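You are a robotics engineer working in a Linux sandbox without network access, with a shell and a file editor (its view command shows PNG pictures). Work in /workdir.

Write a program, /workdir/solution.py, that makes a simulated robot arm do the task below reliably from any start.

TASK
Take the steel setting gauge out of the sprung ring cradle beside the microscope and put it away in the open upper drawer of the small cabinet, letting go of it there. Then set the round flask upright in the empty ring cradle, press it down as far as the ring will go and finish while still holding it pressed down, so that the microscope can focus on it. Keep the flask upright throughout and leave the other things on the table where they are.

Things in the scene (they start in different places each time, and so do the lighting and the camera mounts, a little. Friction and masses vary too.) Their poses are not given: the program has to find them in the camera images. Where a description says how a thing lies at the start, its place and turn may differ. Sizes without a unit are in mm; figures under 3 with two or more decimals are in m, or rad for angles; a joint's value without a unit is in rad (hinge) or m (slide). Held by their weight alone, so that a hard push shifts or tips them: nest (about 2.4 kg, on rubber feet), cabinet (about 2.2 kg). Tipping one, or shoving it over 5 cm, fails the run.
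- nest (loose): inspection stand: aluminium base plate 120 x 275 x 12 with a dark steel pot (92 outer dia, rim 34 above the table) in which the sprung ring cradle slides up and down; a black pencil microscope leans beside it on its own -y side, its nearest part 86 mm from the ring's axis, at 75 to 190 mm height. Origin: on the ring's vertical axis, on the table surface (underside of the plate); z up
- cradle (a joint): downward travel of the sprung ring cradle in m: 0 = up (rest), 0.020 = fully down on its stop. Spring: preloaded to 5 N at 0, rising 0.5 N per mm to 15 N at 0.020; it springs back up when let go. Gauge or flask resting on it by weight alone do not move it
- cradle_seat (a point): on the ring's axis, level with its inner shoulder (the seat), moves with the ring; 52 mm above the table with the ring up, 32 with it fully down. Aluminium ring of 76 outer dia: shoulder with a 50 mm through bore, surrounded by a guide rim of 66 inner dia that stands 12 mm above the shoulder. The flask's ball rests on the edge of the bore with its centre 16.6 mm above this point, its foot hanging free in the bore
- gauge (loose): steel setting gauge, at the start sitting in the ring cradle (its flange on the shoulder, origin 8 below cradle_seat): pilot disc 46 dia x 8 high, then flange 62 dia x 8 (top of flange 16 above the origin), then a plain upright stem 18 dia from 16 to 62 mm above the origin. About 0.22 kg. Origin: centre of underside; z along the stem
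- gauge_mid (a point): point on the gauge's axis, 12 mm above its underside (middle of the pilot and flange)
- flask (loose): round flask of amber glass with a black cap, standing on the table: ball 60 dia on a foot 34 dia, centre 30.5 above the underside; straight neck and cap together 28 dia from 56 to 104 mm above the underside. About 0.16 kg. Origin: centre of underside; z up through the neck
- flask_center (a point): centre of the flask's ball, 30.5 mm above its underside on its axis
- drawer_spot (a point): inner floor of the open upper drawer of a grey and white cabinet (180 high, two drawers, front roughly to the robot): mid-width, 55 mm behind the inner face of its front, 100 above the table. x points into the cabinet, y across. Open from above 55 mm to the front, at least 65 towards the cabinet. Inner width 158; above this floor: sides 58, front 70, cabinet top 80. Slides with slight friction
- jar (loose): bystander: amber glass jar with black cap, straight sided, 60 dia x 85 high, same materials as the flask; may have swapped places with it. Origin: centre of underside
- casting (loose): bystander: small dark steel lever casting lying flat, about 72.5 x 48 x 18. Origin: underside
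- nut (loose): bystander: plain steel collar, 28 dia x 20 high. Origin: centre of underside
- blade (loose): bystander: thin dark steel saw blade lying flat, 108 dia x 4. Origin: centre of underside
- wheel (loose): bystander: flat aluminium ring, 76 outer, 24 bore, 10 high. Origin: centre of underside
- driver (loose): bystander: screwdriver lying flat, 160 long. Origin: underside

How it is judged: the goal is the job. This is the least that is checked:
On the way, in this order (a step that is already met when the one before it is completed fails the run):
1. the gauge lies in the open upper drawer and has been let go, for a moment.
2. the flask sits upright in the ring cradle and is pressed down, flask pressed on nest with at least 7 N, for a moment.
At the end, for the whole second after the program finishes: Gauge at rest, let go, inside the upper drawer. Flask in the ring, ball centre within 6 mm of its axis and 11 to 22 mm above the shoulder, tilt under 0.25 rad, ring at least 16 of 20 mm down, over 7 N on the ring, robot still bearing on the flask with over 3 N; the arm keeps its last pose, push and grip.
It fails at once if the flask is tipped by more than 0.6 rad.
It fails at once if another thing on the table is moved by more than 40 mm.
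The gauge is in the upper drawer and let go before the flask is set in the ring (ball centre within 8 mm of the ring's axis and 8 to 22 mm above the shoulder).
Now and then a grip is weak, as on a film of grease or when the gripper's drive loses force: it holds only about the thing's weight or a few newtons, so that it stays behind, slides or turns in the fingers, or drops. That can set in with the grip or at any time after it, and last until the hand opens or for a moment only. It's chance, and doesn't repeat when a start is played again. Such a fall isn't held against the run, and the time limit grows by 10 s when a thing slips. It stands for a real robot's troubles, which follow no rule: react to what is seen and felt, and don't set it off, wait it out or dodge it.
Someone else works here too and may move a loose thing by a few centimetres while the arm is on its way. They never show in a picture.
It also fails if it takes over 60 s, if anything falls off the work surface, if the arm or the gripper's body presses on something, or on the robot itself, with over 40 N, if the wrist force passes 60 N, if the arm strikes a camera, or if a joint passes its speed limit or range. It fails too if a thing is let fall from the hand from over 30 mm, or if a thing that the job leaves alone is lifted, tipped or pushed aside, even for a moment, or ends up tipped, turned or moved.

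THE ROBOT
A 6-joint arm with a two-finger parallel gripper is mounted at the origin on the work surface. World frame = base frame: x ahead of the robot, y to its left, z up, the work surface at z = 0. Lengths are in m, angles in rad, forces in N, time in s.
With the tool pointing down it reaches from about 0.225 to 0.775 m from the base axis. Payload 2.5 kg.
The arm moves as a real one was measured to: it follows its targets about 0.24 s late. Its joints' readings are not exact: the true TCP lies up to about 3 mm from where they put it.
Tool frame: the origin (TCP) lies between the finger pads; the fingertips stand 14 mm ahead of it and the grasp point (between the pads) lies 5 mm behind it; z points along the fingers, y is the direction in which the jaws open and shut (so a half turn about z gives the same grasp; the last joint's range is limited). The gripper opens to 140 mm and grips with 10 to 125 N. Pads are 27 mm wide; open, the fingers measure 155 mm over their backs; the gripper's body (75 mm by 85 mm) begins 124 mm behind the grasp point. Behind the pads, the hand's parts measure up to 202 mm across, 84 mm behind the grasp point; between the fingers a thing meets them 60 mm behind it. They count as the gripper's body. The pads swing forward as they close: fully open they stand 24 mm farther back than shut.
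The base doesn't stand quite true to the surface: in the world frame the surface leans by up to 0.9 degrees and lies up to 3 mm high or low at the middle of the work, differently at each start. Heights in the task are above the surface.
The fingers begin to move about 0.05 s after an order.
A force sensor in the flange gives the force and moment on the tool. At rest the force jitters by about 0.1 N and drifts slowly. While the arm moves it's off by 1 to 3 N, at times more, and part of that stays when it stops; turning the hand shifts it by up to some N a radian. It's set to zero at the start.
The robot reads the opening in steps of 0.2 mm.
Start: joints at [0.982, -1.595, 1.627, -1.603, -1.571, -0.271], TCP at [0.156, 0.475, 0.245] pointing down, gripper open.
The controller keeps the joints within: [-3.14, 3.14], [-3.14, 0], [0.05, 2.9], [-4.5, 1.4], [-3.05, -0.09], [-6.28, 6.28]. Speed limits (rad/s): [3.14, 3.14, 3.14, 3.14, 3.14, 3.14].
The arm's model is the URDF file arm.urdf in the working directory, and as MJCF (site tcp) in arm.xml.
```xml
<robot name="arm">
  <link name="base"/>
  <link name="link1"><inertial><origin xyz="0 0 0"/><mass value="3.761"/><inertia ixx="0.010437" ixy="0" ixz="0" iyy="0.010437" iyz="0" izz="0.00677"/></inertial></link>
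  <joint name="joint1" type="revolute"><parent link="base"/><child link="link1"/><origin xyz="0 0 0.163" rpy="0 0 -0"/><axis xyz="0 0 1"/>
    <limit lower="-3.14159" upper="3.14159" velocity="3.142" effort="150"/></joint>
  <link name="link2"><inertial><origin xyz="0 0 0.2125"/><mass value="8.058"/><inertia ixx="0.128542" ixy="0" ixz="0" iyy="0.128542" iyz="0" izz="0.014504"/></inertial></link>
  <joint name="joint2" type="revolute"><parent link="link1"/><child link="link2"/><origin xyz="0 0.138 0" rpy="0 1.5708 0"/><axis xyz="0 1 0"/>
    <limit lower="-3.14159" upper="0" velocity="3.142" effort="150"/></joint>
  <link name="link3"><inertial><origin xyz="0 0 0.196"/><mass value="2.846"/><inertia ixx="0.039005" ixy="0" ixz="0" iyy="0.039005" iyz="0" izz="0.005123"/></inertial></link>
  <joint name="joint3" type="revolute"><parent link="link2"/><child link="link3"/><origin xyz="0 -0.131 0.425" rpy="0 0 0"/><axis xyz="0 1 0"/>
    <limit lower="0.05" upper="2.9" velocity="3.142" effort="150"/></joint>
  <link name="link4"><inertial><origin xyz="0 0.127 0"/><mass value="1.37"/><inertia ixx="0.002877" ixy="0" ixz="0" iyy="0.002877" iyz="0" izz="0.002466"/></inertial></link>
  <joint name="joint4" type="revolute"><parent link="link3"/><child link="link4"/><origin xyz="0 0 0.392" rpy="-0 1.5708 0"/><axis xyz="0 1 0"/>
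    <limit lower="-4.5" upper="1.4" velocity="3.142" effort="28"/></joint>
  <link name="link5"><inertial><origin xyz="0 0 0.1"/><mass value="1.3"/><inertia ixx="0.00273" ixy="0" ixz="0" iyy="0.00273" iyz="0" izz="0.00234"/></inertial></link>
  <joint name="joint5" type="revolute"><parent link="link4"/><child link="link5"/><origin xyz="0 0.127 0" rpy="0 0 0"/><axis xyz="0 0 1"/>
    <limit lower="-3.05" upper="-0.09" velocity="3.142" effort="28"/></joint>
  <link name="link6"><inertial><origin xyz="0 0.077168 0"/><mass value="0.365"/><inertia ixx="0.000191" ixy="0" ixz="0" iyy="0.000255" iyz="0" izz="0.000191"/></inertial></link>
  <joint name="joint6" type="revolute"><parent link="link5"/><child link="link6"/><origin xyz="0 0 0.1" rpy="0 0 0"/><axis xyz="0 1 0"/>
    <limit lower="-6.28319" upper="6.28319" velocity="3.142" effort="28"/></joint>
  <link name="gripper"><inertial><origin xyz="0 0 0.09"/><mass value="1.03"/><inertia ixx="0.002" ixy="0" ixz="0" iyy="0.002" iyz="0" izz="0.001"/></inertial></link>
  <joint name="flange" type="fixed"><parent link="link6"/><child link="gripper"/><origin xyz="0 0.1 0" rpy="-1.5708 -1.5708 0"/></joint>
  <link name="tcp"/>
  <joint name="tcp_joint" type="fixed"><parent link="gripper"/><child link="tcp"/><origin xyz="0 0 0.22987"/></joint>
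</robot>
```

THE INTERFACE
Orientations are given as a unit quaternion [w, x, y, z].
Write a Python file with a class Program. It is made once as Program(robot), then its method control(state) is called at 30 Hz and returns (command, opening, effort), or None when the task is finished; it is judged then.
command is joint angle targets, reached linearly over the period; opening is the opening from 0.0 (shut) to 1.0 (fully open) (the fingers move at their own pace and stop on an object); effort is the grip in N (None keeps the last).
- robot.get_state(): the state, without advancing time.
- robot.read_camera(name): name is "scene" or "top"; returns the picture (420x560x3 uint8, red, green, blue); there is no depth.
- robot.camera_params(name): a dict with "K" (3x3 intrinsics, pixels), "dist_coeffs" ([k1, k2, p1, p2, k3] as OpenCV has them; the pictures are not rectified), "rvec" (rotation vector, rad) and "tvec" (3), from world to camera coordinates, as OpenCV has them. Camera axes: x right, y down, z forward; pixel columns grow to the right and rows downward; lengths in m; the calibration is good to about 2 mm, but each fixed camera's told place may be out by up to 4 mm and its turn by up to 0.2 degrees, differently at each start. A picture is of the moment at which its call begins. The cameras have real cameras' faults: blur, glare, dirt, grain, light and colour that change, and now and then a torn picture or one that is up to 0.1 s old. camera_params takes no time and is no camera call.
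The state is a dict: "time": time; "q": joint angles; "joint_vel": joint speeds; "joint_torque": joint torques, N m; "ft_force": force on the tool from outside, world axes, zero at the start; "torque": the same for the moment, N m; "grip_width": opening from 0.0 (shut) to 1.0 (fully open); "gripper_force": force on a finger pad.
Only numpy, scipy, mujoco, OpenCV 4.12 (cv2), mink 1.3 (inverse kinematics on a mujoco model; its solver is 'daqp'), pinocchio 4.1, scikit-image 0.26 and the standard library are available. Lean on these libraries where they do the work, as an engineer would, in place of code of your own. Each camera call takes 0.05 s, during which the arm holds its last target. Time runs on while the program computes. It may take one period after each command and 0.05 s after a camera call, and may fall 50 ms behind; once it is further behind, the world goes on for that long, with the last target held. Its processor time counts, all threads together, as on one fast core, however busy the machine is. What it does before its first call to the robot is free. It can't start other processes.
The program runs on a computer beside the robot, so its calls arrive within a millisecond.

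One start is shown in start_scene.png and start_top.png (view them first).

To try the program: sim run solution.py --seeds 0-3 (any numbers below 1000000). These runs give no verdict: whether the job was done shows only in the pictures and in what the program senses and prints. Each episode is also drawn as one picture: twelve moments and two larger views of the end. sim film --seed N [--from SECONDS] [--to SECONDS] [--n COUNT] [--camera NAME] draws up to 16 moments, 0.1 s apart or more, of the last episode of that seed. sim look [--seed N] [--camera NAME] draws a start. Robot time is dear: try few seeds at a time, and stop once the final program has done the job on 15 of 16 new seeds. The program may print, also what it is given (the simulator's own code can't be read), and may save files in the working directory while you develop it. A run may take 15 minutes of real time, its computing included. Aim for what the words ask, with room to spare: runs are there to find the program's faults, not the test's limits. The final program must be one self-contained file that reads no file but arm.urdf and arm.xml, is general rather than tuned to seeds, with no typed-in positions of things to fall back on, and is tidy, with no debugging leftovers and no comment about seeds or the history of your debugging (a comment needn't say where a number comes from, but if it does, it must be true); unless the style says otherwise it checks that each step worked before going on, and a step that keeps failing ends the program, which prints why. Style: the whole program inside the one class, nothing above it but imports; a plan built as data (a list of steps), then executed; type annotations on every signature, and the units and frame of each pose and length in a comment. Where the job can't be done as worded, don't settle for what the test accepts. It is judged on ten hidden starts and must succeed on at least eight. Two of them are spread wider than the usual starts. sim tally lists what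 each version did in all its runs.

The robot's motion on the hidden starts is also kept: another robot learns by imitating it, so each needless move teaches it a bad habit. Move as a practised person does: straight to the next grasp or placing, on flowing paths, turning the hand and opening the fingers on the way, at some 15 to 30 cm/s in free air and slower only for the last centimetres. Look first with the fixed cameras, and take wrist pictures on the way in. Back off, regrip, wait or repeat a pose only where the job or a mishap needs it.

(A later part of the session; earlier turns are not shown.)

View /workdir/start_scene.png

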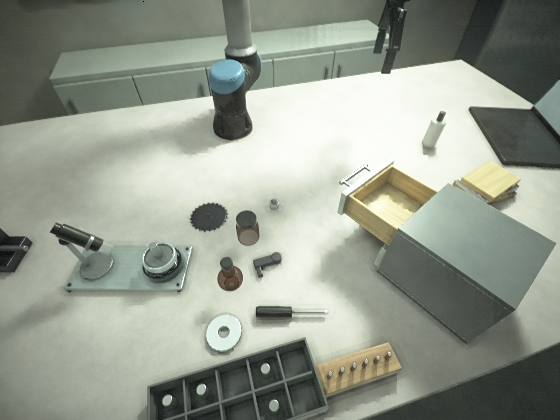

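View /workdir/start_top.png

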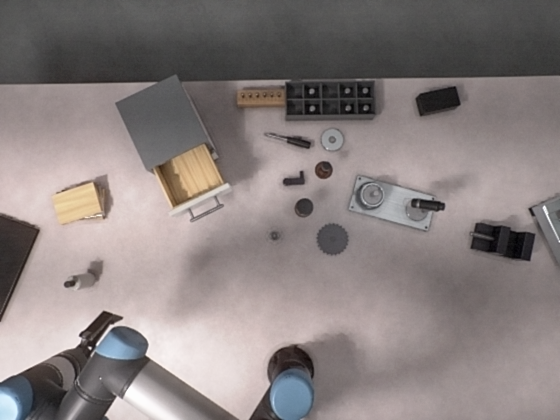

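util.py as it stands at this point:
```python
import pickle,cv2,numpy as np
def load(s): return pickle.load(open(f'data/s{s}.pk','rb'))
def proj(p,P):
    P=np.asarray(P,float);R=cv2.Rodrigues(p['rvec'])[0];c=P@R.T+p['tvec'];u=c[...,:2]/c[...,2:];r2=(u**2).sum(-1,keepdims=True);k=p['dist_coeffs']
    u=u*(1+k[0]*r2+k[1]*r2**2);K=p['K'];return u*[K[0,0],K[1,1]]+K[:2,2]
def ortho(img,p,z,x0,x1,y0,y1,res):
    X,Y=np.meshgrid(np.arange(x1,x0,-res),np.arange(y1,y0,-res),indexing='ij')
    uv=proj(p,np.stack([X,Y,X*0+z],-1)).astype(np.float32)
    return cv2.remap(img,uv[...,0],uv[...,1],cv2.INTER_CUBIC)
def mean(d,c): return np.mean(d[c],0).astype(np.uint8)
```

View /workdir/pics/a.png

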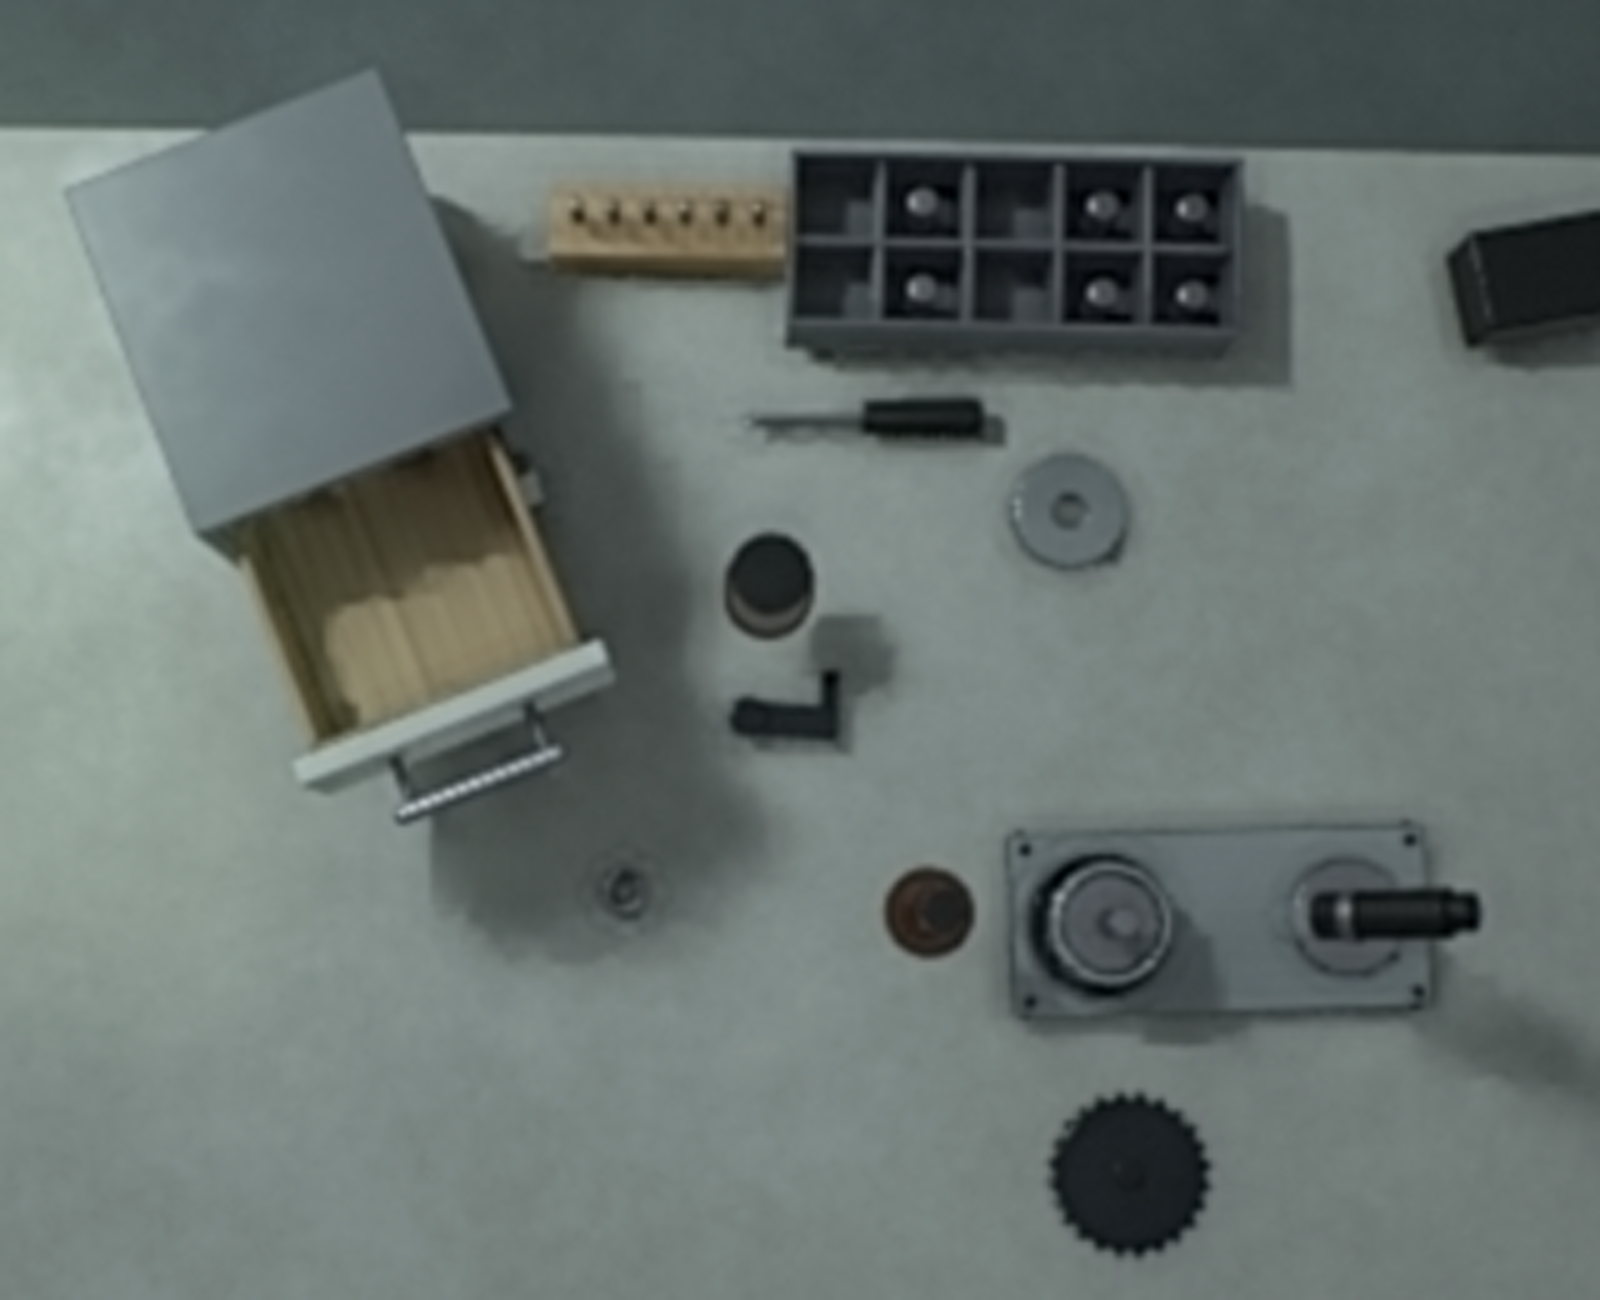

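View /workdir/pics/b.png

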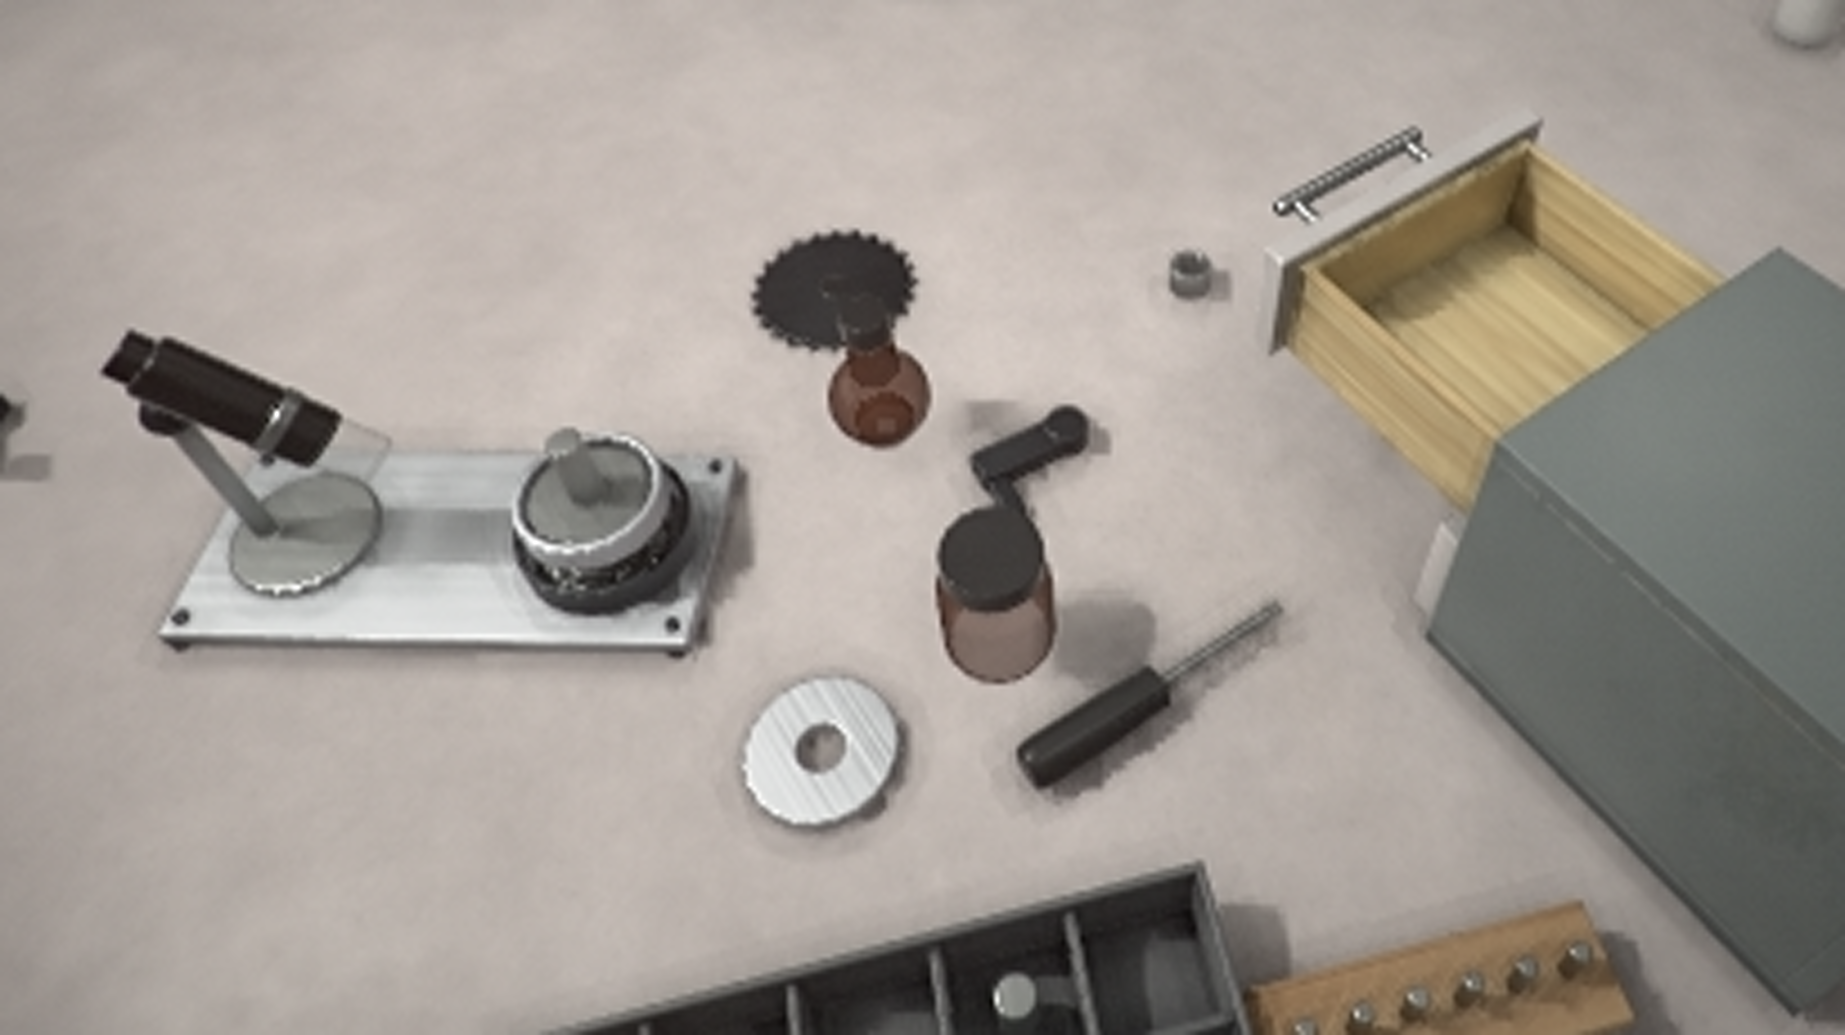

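```bash
cd /workdir; cat >> util.py <<'E'
def back(p,uv,z):
    R=cv2.Rodrigues(p['rvec'])[0];C=-R.T@p['tvec']
    u=cv2.undistortPoints(np.array(uv,float).reshape(-1,1,2),p['K'],p['dist_coeffs']).reshape(-1,2)
    r=np.c_[u,np.ones(len(u))]@R
    return C+r*((z-C[2])/r[:,2])[:,None]
def local(img,p,pose,z,x0,x1,y0,y1,res):
    X,Y=np.meshgrid(np.arange(x1,x0,-res),np.arange(y1,y0,-res),indexing='ij')
    c,s=np.cos(pose[3]),np.sin(pose[3])
    uv=proj(p,np.stack([pose[0]+c*X-s*Y,pose[1]+s*X+c*Y,X*0+z+pose[2]],-1)).astype(np.float32)
    return cv2.remap(img,uv[...,0],uv[...,1],cv2.INTER_CUBIC)
E
python -c "
from util import *
np.set_printoptions(precision=1,suppress=True)
d=load(3);p=d['top_p']
def T(pts,z): return back(p,(np.array(pts)+.5)/5-.5+[140,50],z)
def loc(P,o,yaw):
  c,s=np.cos(yaw),np.sin(yaw);return (P-o)[:,:2]@np.array([[c,-s],[s,c]])*1000
o=T([[1108,921]],.064)[0];pl=T([[1007,830],[1422,820],[1433,1008],[1013,1020]],.012);v=pl[0]+pl[3]-pl[1]-pl[2];yaw=np.arctan2(v[1],v[0])-np.pi/2
print(o*1000,yaw,loc(pl,o,yaw),loc(T([[1024,849],[1409,839],[1418,991],[1029,1001]],.012),o,yaw),loc(T([[1350,917],[1350,858]],.018),o,yaw))
print('scope',loc(T([[1312,915]],.115),o,yaw),loc(T([[1480,912]],.18),o,yaw))
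ct=T([[66,190],[375,68],[512,408],[200,535]],.18);v=ct[0]+ct[1]-ct[2]-ct[3];yaw=np.arctan2(v[1],v[0])
f=T([[296,765],[600,641],[607,660],[304,783]],.17);o=f[:2].mean(0)
print(o*1000,yaw,loc(ct,o,yaw),loc(f,o,yaw),loc(T([[397,817],[560,750]],.14),o,yaw),loc(T([[240,560],[305,735],[495,435],[575,640]],.158),o,yaw))
d=load(19);p=d['scene_p']
def T(pts,z): return back(p,(np.array(pts)+.5)/4.5-.5+[30,140],z)
o=T([[587,493]],.064)[0];pl=T([[688,640],[160,633],[738,458]],.012);v=pl[0]-pl[1];yaw=np.arctan2(v[1],v[0])-np.pi/2
print(o*1000,yaw,loc(pl,o,yaw))
for nm,uv in dict(back=[115,352],front=[322,438],ring=[282,418],knuck=[160,415],foot=[262,522],glass=[372,458]).items():
  a,b=T([uv],0),T([uv],.2);la,lb=loc(a,o,yaw)[0],loc(b,o,yaw)[0];t=la[0]/(la[0]-lb[0]);print(nm,la[1]+t*(lb[1]-la[1]),t*200)
"

```

```text
[ 438.6 -211.6   64. ] 0.0479349672702869 [[  62.7   53.3]
 [  62.3 -221.5]
 [ -61.3 -221.4]
 [ -61.8   54.2]] [[  49.9   42.6]
 [  49.9 -212.1]
 [ -50.  -212.2]
 [ -49.7   43.3]] [[  -0.5 -168.1]
 [  38.1 -170.3]]
scope [[  -0.8 -112.8]] [[  -3.1 -188.2]]
[552.8 192.6 170. ] 0.4104608899486511 [[372.7  98.3]
 [372.  -99.8]
 [145.9 -98.9]
 [145.2  97.4]] [[ -0.2  95.2]
 [  0.2 -95.2]
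 [-11.7 -94.8]
 [-11.8  94.6]] [[-46.3  55.7]
 [-45.9 -48.9]] [[129.1  84.5]
 [ 16.6  86. ]
 [141.7 -83.6]
 [  8.6 -81.9]]
[ 572.3 -258.2   64. ] -0.255853297305187 [[  55.4   53.5]
 [  55.4 -216.8]
 [ -59.4   55.9]]
back -182.60285804854743 174.06971570758864
front -116.28377809918213 109.46853837871846
ring -128.6209598820869 125.54332697134845
knuck -186.29631159791035 126.23379397124621
foot -180.11144165894 31.36055226525476
glass -98.51211266477887 92.9023640100053
```

```bash
cd /workdir; cat > per.py <<'E'
from __future__ import annotations
import cv2, numpy as np
from scipy import ndimage
class P:
    CAMERAS=("top","scene")
    AREA=((0.20,0.80),(-0.54,0.54))
    def __init__(self,params):
        self.cams={}
        for n in self.CAMERAS:
            p=params[n];R=cv2.Rodrigues(p['rvec'])[0]
            self.cams[n]=dict(R=R,t=p['tvec'],K=p['K'],dist=p['dist_coeffs'],eye=-R.T@p['tvec'],
               maps=cv2.initUndistortRectifyMap(p['K'],p['dist_coeffs'],None,p['K'],(560,420),cv2.CV_16SC2),
               P=(p['K']@np.c_[R,p['tvec']]).astype(np.float32))
    def features(self,name,pictures):
        rgb=np.mean(pictures,axis=0,dtype=np.float32) if len(pictures)<3 else np.median(pictures,axis=0).astype(np.float32)
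        rgb=cv2.remap(rgb,*self.cams[name]['maps'],cv2.INTER_LINEAR,borderMode=cv2.BORDER_REPLICATE)
        log=cv2.log(cv2.GaussianBlur(rgb,(0,0),0.7)+12)
        grey=cv2.transform(log,np.array([[.2,.5,.3]]))
        gx,gy=cv2.Sobel(grey,-1,1,0,scale=1/8),cv2.Sobel(grey,-1,0,1,scale=1/8)
        norm=cv2.sqrt(gx*gx+gy*gy+0.04**2)
        warm=log[...,0]-log[...,2]
        small=cv2.resize(warm,None,fx=.125,fy=.125,interpolation=cv2.INTER_AREA)
        cast=cv2.medianBlur(np.clip(small*100+128,0,255).astype(np.uint8),25)
        warm=warm-(cv2.resize(cast.astype(np.float32),warm.shape[::-1])-128)/100
        return cv2.merge([gx/norm,gy/norm,np.clip(warm/0.3,0,1)])
    def project(self,name,pts):
        P=self.cams[name]['P'];h=pts@P[:,:3].T+P[:,3]
        return h[...,:2]/h[...,2:]
    # rows: x y z, tangent xyz, kind
    @staticmethod
    def line(a,b,n,kind=0):
        a,b=np.array(a,float),np.array(b,float)
        t=(np.arange(n)[:,None]+.5)/n
        return np.c_[a+t*(b-a),np.tile((b-a)/np.linalg.norm(b-a),(n,1)),np.full(n,kind)]
    @staticmethod
    def arc(c,r,n,kind=0,u=(1,0,0),v=(0,1,0),half=np.pi):
        a=((np.arange(n)[:,None]+.5)/n*2-1)*half;u,v=np.array(u),np.array(v)
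        return np.c_[c+r*(np.cos(a)*u+np.sin(a)*v),np.cos(a)*v-np.sin(a)*u,np.full(n,kind)]
    def outline(self,thing,ray):
        # ray: unit vector to the camera in the thing's frame. kinds: 0 any edge, 1 dark inside, 2 warm, 3 not warm
        L,A=self.line,self.arc
        near=np.r_[ray[:2],0];near/=np.linalg.norm(near);side=np.cross([0,0,1],near);up=np.cross(ray,side)
        steep=ray[2]>0.9
        z=np.array([0,0,1.])
        def walls(r,z0,z1,n,kind): return [] if steep else [L(r*side+z0*z,r*side+z1*z,n,kind),L(-r*side+z1*z,-r*side+z0*z,n,kind)]
        if thing=='flask':
            parts=[A(30.5*z,30,24,1,-up,side,np.pi if steep else 2.5),A(30.5*z,22,8,2,-up,side,2.0)]
            parts+=[A(104*z,14,8,1,-near,-side,np.pi if steep else 1.6)]+walls(14,66,102,4,1)
        elif thing=='jar':
            parts=[A(85*z,28,16,1,-near,-side,np.pi if steep else 1.6),A(0*z,30,12,1,near,side,1.6),A(85*z,18,6,3)]+walls(30,3,68,5,1)
        elif thing in('ring','nest'):
            parts=[A(64*z,38,16,0),A(64*z,33,12,0),A(12*z,46,12,1,near,side,1.6),A(34*z,46,8,1,-near,-side,1.6) if steep else np.zeros((0,7))]+walls(46,14,34,2,1)
            if thing=='nest':
                c=[(60,54,12),(-60,54,12),(-60,-221,12),(60,-221,12)]
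                parts+=[L(c[i],c[(i+1)%4],n) for i,n in enumerate((6,12,4,12))]
                a,b=np.array([0,-118,113.]),np.array([0,-172,163.]);w=np.cross(b-a,ray);w*=16/np.linalg.norm(w)
                parts+=[L(a+w,b+w,6,1),L(b-w,a-w,6,1)]
        elif thing=='drawer':
            parts=[L((-55,-95,170),(-55,95,170),10),L((-67,-95,170),(-67,95,170),10)]
            for s in(-1,1):
                parts+=[L((-50,85*s,158),(60,85*s,158),8),L((-67,95*s,170),(-55,95*s,170),2),L((110,99*s,180),(290,99*s,180),8),
                        L((-45,76*s,158),(55,76*s,158),5,2),L((-45,35*s,158),(55,35*s,158),3,2)]
            parts+=[L((-46,-70,158),(-46,70,158),6,2),L((-63,-80,170),(-63,80,170),6,3),L((130,-80,180),(130,80,180),5,3),L((-45,97,158),(55,97,158),4,3),L((-101,-50,140),(-101,50,140),5)]
        m=np.vstack(parts);m[:,:3]/=1000
        return m
    def match(self,thing,name,feat,pose,shifts):
        c,s=np.cos(pose[2]),np.sin(pose[2]);R=np.array([[c,-s,0],[s,c,0],[0,0,1]]);o=np.r_[pose[:2],0]
        ray=self.cams[name]['eye']-o;ray/=np.linalg.norm(ray)
        m=self.outline(thing,ray@R)
        pts=m[:,:3]@R.T+o;kind=m[:,6]
        t=self.project(name,pts+.002*m[:,3:6]@R.T)-self.project(name,pts);t=(t/np.linalg.norm(t,axis=1,keepdims=True)).astype(np.float32)
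        P=self.cams[name]['P'];h=(pts@P[:,:3].T+P[:,3]).astype(np.float32);d=(shifts@P[:,:2].T).astype(np.float32)
        u,v,w=(h[:,i,None]+d[:,i] for i in range(3))
        f=cv2.remap(feat,u/w,v/w,cv2.INTER_LINEAR)
        out=f[...,1]*t[:,:1]-f[...,0]*t[:,1:]
        along=np.abs(f[...,0]*t[:,:1]+f[...,1]*t[:,1:])
        return ((kind==0).astype(np.float32)@np.abs(out)+(kind==1).astype(np.float32)@out-0.7*(kind<2).astype(np.float32)@along+(1.*(kind==2)-(kind==3)).astype(np.float32)@f[...,2])/len(m)
    @staticmethod
    def grid(span,step):
        a=np.arange(-round(span/step),round(span/step)+1)*step
        return np.stack(np.meshgrid(a,a,indexing='ij'),-1).reshape(-1,2),len(a)
    def search(self,thing,feats,pose,span,step,turns):
        shifts,n=self.grid(span,step);best=(-9,None)
        for turn in turns:
            p=pose+[0,0,turn]
            sc=sum(cv2.dilate(self.match(thing,k,f,p,shifts).reshape(n,n),np.ones((3,3)) if k!='top' and len(feats)>1 else np.ones((1,1))) for k,f in feats.items()).ravel()/len(feats)
            i=sc.argmax()
            if sc[i]>best[0]: best=(float(sc[i]),p+np.r_[shifts[i],0])
        return best
    def candidates(self,thing,feats,count,step=.005):
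        (x0,x1),(y0,y1)=self.AREA;tile=.12
        shifts,n=self.grid(tile/2,step);found=[]
        for x in np.arange(x0+tile/2,x1,tile):
            for y in np.arange(y0+tile/2,y1,tile):
                found.append(self.search(thing,{'top':feats['top']},np.array([x,y,np.arctan2(y,x)]),tile/2,step,[0]))
        found.sort(key=lambda f:-f[0]);return found[:count]
    def find(self,thing,feats):
        if thing=='nest':
            c=[self.search('ring',feats,p,.008,.004,[0]) for _,p in self.candidates('ring',feats,8)];c.sort(key=lambda f:-f[0])
            c=[self.search(thing,feats,p,.004,.004,np.arange(0,6.28,.1)) for _,p in c[:3]]
        elif thing=='drawer':
            c=[self.search(thing,{'top':feats['top']},p,.04,.005,np.arange(-.8,.81,.08)) for _,p in self.candidates(thing,feats,3,.015)]
        else:
            c=[self.search(thing,feats,p,.009,.003,[0]) for _,p in self.candidates(thing,feats,8)]
        c.sort(key=lambda f:-f[0])
        other=[s for s,p in c if np.linalg.norm((p-c[0][1])[:2])>.04]
        turns=np.arange(-.06,.061,.02) if thing in('nest','drawer') else [0]
        s,p=self.search(thing,feats,c[0][1],.009,.003,turns)
        per={k:self.search(thing,{k:f},p,.013,.001,[0]) for k,f in feats.items()}
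        return s,p,per,(other+[0])[0]
E
cat > tp.py <<'E'
from util import *;from per import P;import time,sys
cv2.setNumThreads(1)
np.set_printoptions(precision=1,suppress=True)
res={};rows=[]
for s in range(24):
    d=load(s);q=P({c:d[c+'_p'] for c in P.CAMERAS});t=time.time()
    f={c:q.features(c,d[c][:2]) for c in P.CAMERAS};o=f'{s:2d} f{time.time()-t:.2f}';tiles=[]
    for th in('nest','flask','jar','drawer'):
        t=time.time();sc,p,per,oth=q.find(th,f);res[s,th]=(p,per)
        o+=f" |{th[0]} {time.time()-t:.2f} {per['top'][0]:.2f} {per['scene'][0]:.2f} ({oth:.2f}) {(per['scene'][1]-per['top'][1])[:2]*1000}"
        for c in P.CAMERAS:
            pp=per[c][1];cs,sn=np.cos(pp[2]),np.sin(pp[2]);R=np.array([[cs,-sn,0],[sn,cs,0],[0,0,1]]);og=np.r_[pp[:2],0];ray=q.cams[c]['eye']-og;ray/=np.linalg.norm(ray)
            m=q.outline(th,ray@R);uv=proj(d[c+'_p'],m[:,:3]@R.T+og);ce=(uv.max(0)+uv.min(0))/2;k=220/(np.ptp(uv,axis=0).max()+12)
            M=np.array([[k,0,110-k*ce[0]],[0,k,110-k*ce[1]]]);im=cv2.warpAffine(d[c][0],M,(220,220),flags=cv2.INTER_CUBIC)
            for u,kk in zip(uv,m[:,6]): cv2.circle(im,tuple(np.round(M@np.r_[u,1]).astype(int).tolist()),1,[(0,255,0),(0,255,255),(255,0,0),(0,0,255)][int(kk)],-1)
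            tiles.append(im)
    rows.append(np.hstack(tiles));print(o)
for k in range(3): cv2.imwrite(f'pics/fit{k}.png',np.vstack(rows[8*k:8*k+8])[...,::-1])
pickle.dump(res,open('res.pk','wb'))
E
OMP_NUM_THREADS=1 python tp.py
```

View /workdir/pics/fit0.png

```text
 0 f0.02 |n 0.22 0.59 0.63 (0.30) [-4. -4.] |f 0.03 0.83 0.91 (0.42) [-9. -2.] |j 0.03 0.66 0.78 (0.35) [-10.  -2.] |d 0.09 0.57 0.68 (0.00) [-12.   2.]
 1 f0.01 |n 0.21 0.60 0.62 (0.23) [ 5. -6.] |f 0.03 0.84 0.92 (0.49) [ 5. -9.] |j 0.03 0.70 0.73 (0.19) [ 6. -7.] |d 0.09 0.55 0.69 (0.00) [ 10. -10.]
 2 f0.01 |n 0.20 0.67 0.65 (0.00) [ 1. -1.] |f 0.03 0.86 0.91 (0.62) [-5.  4.] |j 0.03 0.71 0.66 (0.37) [-4.  2.] |d 0.09 0.71 0.67 (0.00) [-3.  2.]
 3 f0.01 |n 0.19 0.56 0.69 (0.29) [9. 2.] |f 0.03 0.88 0.95 (0.47) [4. 3.] |j 0.03 0.75 0.52 (0.44) [1. 3.] |d 0.09 0.72 0.72 (0.00) [2. 1.]
 4 f0.01 |n 0.20 0.62 0.70 (0.23) [ 1. -1.] |f 0.03 0.83 0.92 (0.53) [-4.  1.] |j 0.03 0.68 0.77 (0.30) [-3.  1.] |d 0.09 0.59 0.71 (0.00) [-2.  3.]
 5 f0.01 |n 0.20 0.64 0.69 (0.27) [ 6. -3.] |f 0.03 0.82 0.92 (0.45) [ 1. -2.] |j 0.03 0.77 0.74 (0.30) [ 3. -4.] |d 0.09 0.68 0.68 (0.24) [1. 0.]
 6 f0.01 |n 0.20 0.58 0.69 (0.24) [6. 1.] |f 0.03 0.86 0.91 (0.24) [0. 4.] |j 0.03 0.55 0.29 (0.19) [-10.   1.] |d 0.10 0.59 0.69 (0.00) [5. 2.]
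 7 f0.01 |n 0.23 0.67 0.67 (0.27) [4. 7.] |f 0.04 0.87 0.76 (0.40) [-4.  3.] |j 0.03 0.68 0.60 (0.34) [-1.  2.] |d 0.10 0.63 0.68 (0.00) [1. 1.]
 8 f0.02 |n 0.22 0.60 0.65 (0.23) [8. 1.] |f 0.03 0.86 0.90 (0.44) [4. 0.] |j 0.03 0.72 0.59 (0.37) [5. 0.] |d 0.09 0.61 0.68 (0.00) [13. -1.]
 9 f0.01 |n 0.21 0.59 0.61 (0.27) [-4. -1.] |f 0.03 0.85 0.79 (0.56) [-4.  1.] |j 0.03 0.77 0.77 (0.20) [-5.  0.] |d 0.09 0.58 0.68 (0.00) [-3.  0.]
10 f0.01 |n 0.20 0.62 0.64 (0.24) [4. 0.] |f 0.03 0.85 0.90 (0.52) [0. 3.] |j 0.03 0.77 0.78 (0.38) [2. 4.] |d 0.09 0.66 0.69 (0.00) [1. 4.]
11 f0.01 |n 0.20 0.54 0.73 (0.25) [ 4. -4.] |f 0.03 0.73 0.93 (0.47) [5. 1.] |j 0.03 0.68 0.79 (0.32) [ 4. -3.] |d 0.09 0.54 0.68 (0.40) [ 9. -2.]
12 f0.01 |n 0.19 0.69 0.65 (0.25) [ 2. -1.] |f 0.03 0.87 0.88 (0.57) [ 0. -4.] |j 0.03 0.67 0.76 (0.29) [ 3. -3.] |d 0.09 0.66 0.54 (0.00) [ 8. -2.]
13 f0.01 |n 0.20 0.61 0.66 (0.25) [ 2. -4.] |f 0.03 0.85 0.54 (0.46) [-5.  0.] |j 0.03 0.66 0.70 (0.39) [-3. -2.] |d 0.09 0.61 0.67 (0.00) [-2.  0.]
14 f0.01 |n 0.20 0.68 0.70 (0.24) [0. 1.] |f 0.03 0.75 0.75 (0.44) [ 2. -1.] |j 0.03 0.72 0.42 (0.34) [ 0. -1.] |d 0.09 0.67 0.66 (0.22) [ 6. -4.]
15 f0.01 |n 0.20 0.76 0.65 (0.23) [ 4. -6.] |f 0.03 0.75 0.80 (0.43) [ 0. -5.] |j 0.03 0.66 0.76 (0.33) [ 7. -5.] |d 0.09 0.69 0.62 (0.00) [ 0. -1.]
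16 f0.01 |n 0.19 0.69 0.62 (0.22) [3. 8.] |f 0.03 0.81 0.81 (0.44) [1. 4.] |j 0.03 0.68 0.63 (0.29) [4. 5.] |d 0.09 0.64 0.65 (0.00) [9. 2.]
17 f0.01 |n 0.20 0.65 0.67 (0.23) [13. -9.] |f 0.03 0.89 0.92 (0.34) [ 6. -5.] |j 0.03 0.63 0.58 (0.32) [10. -8.] |d 0.08 0.72 0.71 (0.24) [ 7. -3.]
18 f0.01 |n 0.19 0.61 0.68 (0.25) [ 4. -2.] |f 0.03 0.89 0.77 (0.46) [0. 1.] |j 0.03 0.73 0.78 (0.27) [1. 0.] |d 0.08 0.58 0.68 (0.00) [4. 2.]
19 f0.01 |n 0.21 0.75 0.66 (0.27) [-3. -4.] |f 0.03 0.78 0.63 (0.49) [-3.  0.] |j 0.03 0.68 0.64 (0.26) [-4. -4.] |d 0.09 0.65 0.54 (0.37) [-4.  2.]
20 f0.01 |n 0.20 0.63 0.67 (0.26) [-1.  3.] |f 0.03 0.81 0.83 (0.47) [0. 1.] |j 0.03 0.74 0.46 (0.22) [-1.  1.] |d 0.09 0.53 0.65 (0.00) [7. 0.]
21 f0.02 |n 0.21 0.64 0.64 (0.30) [-6. -3.] |f 0.03 0.83 0.73 (0.19) [-11.  -2.] |j 0.03 0.71 0.67 (0.35) [-8. -5.] |d 0.09 0.70 0.67 (0.31) [-5. -6.]
22 f0.01 |n 0.21 0.67 0.65 (0.29) [-2.  5.] |f 0.03 0.85 0.93 (0.56) [-1.  3.] |j 0.03 0.66 0.58 (0.30) [-2.  4.] |d 0.09 0.72 0.71 (0.00) [3. 1.]
23 f0.01 |n 0.21 0.71 0.68 (0.28) [-5.  5.] |f 0.03 0.73 0.88 (0.51) [-6.  6.] |j 0.03 0.56 0.66 (0.23) [-4.  5.] |d 0.09 0.68 0.65 (0.00) [0. 2.]
```

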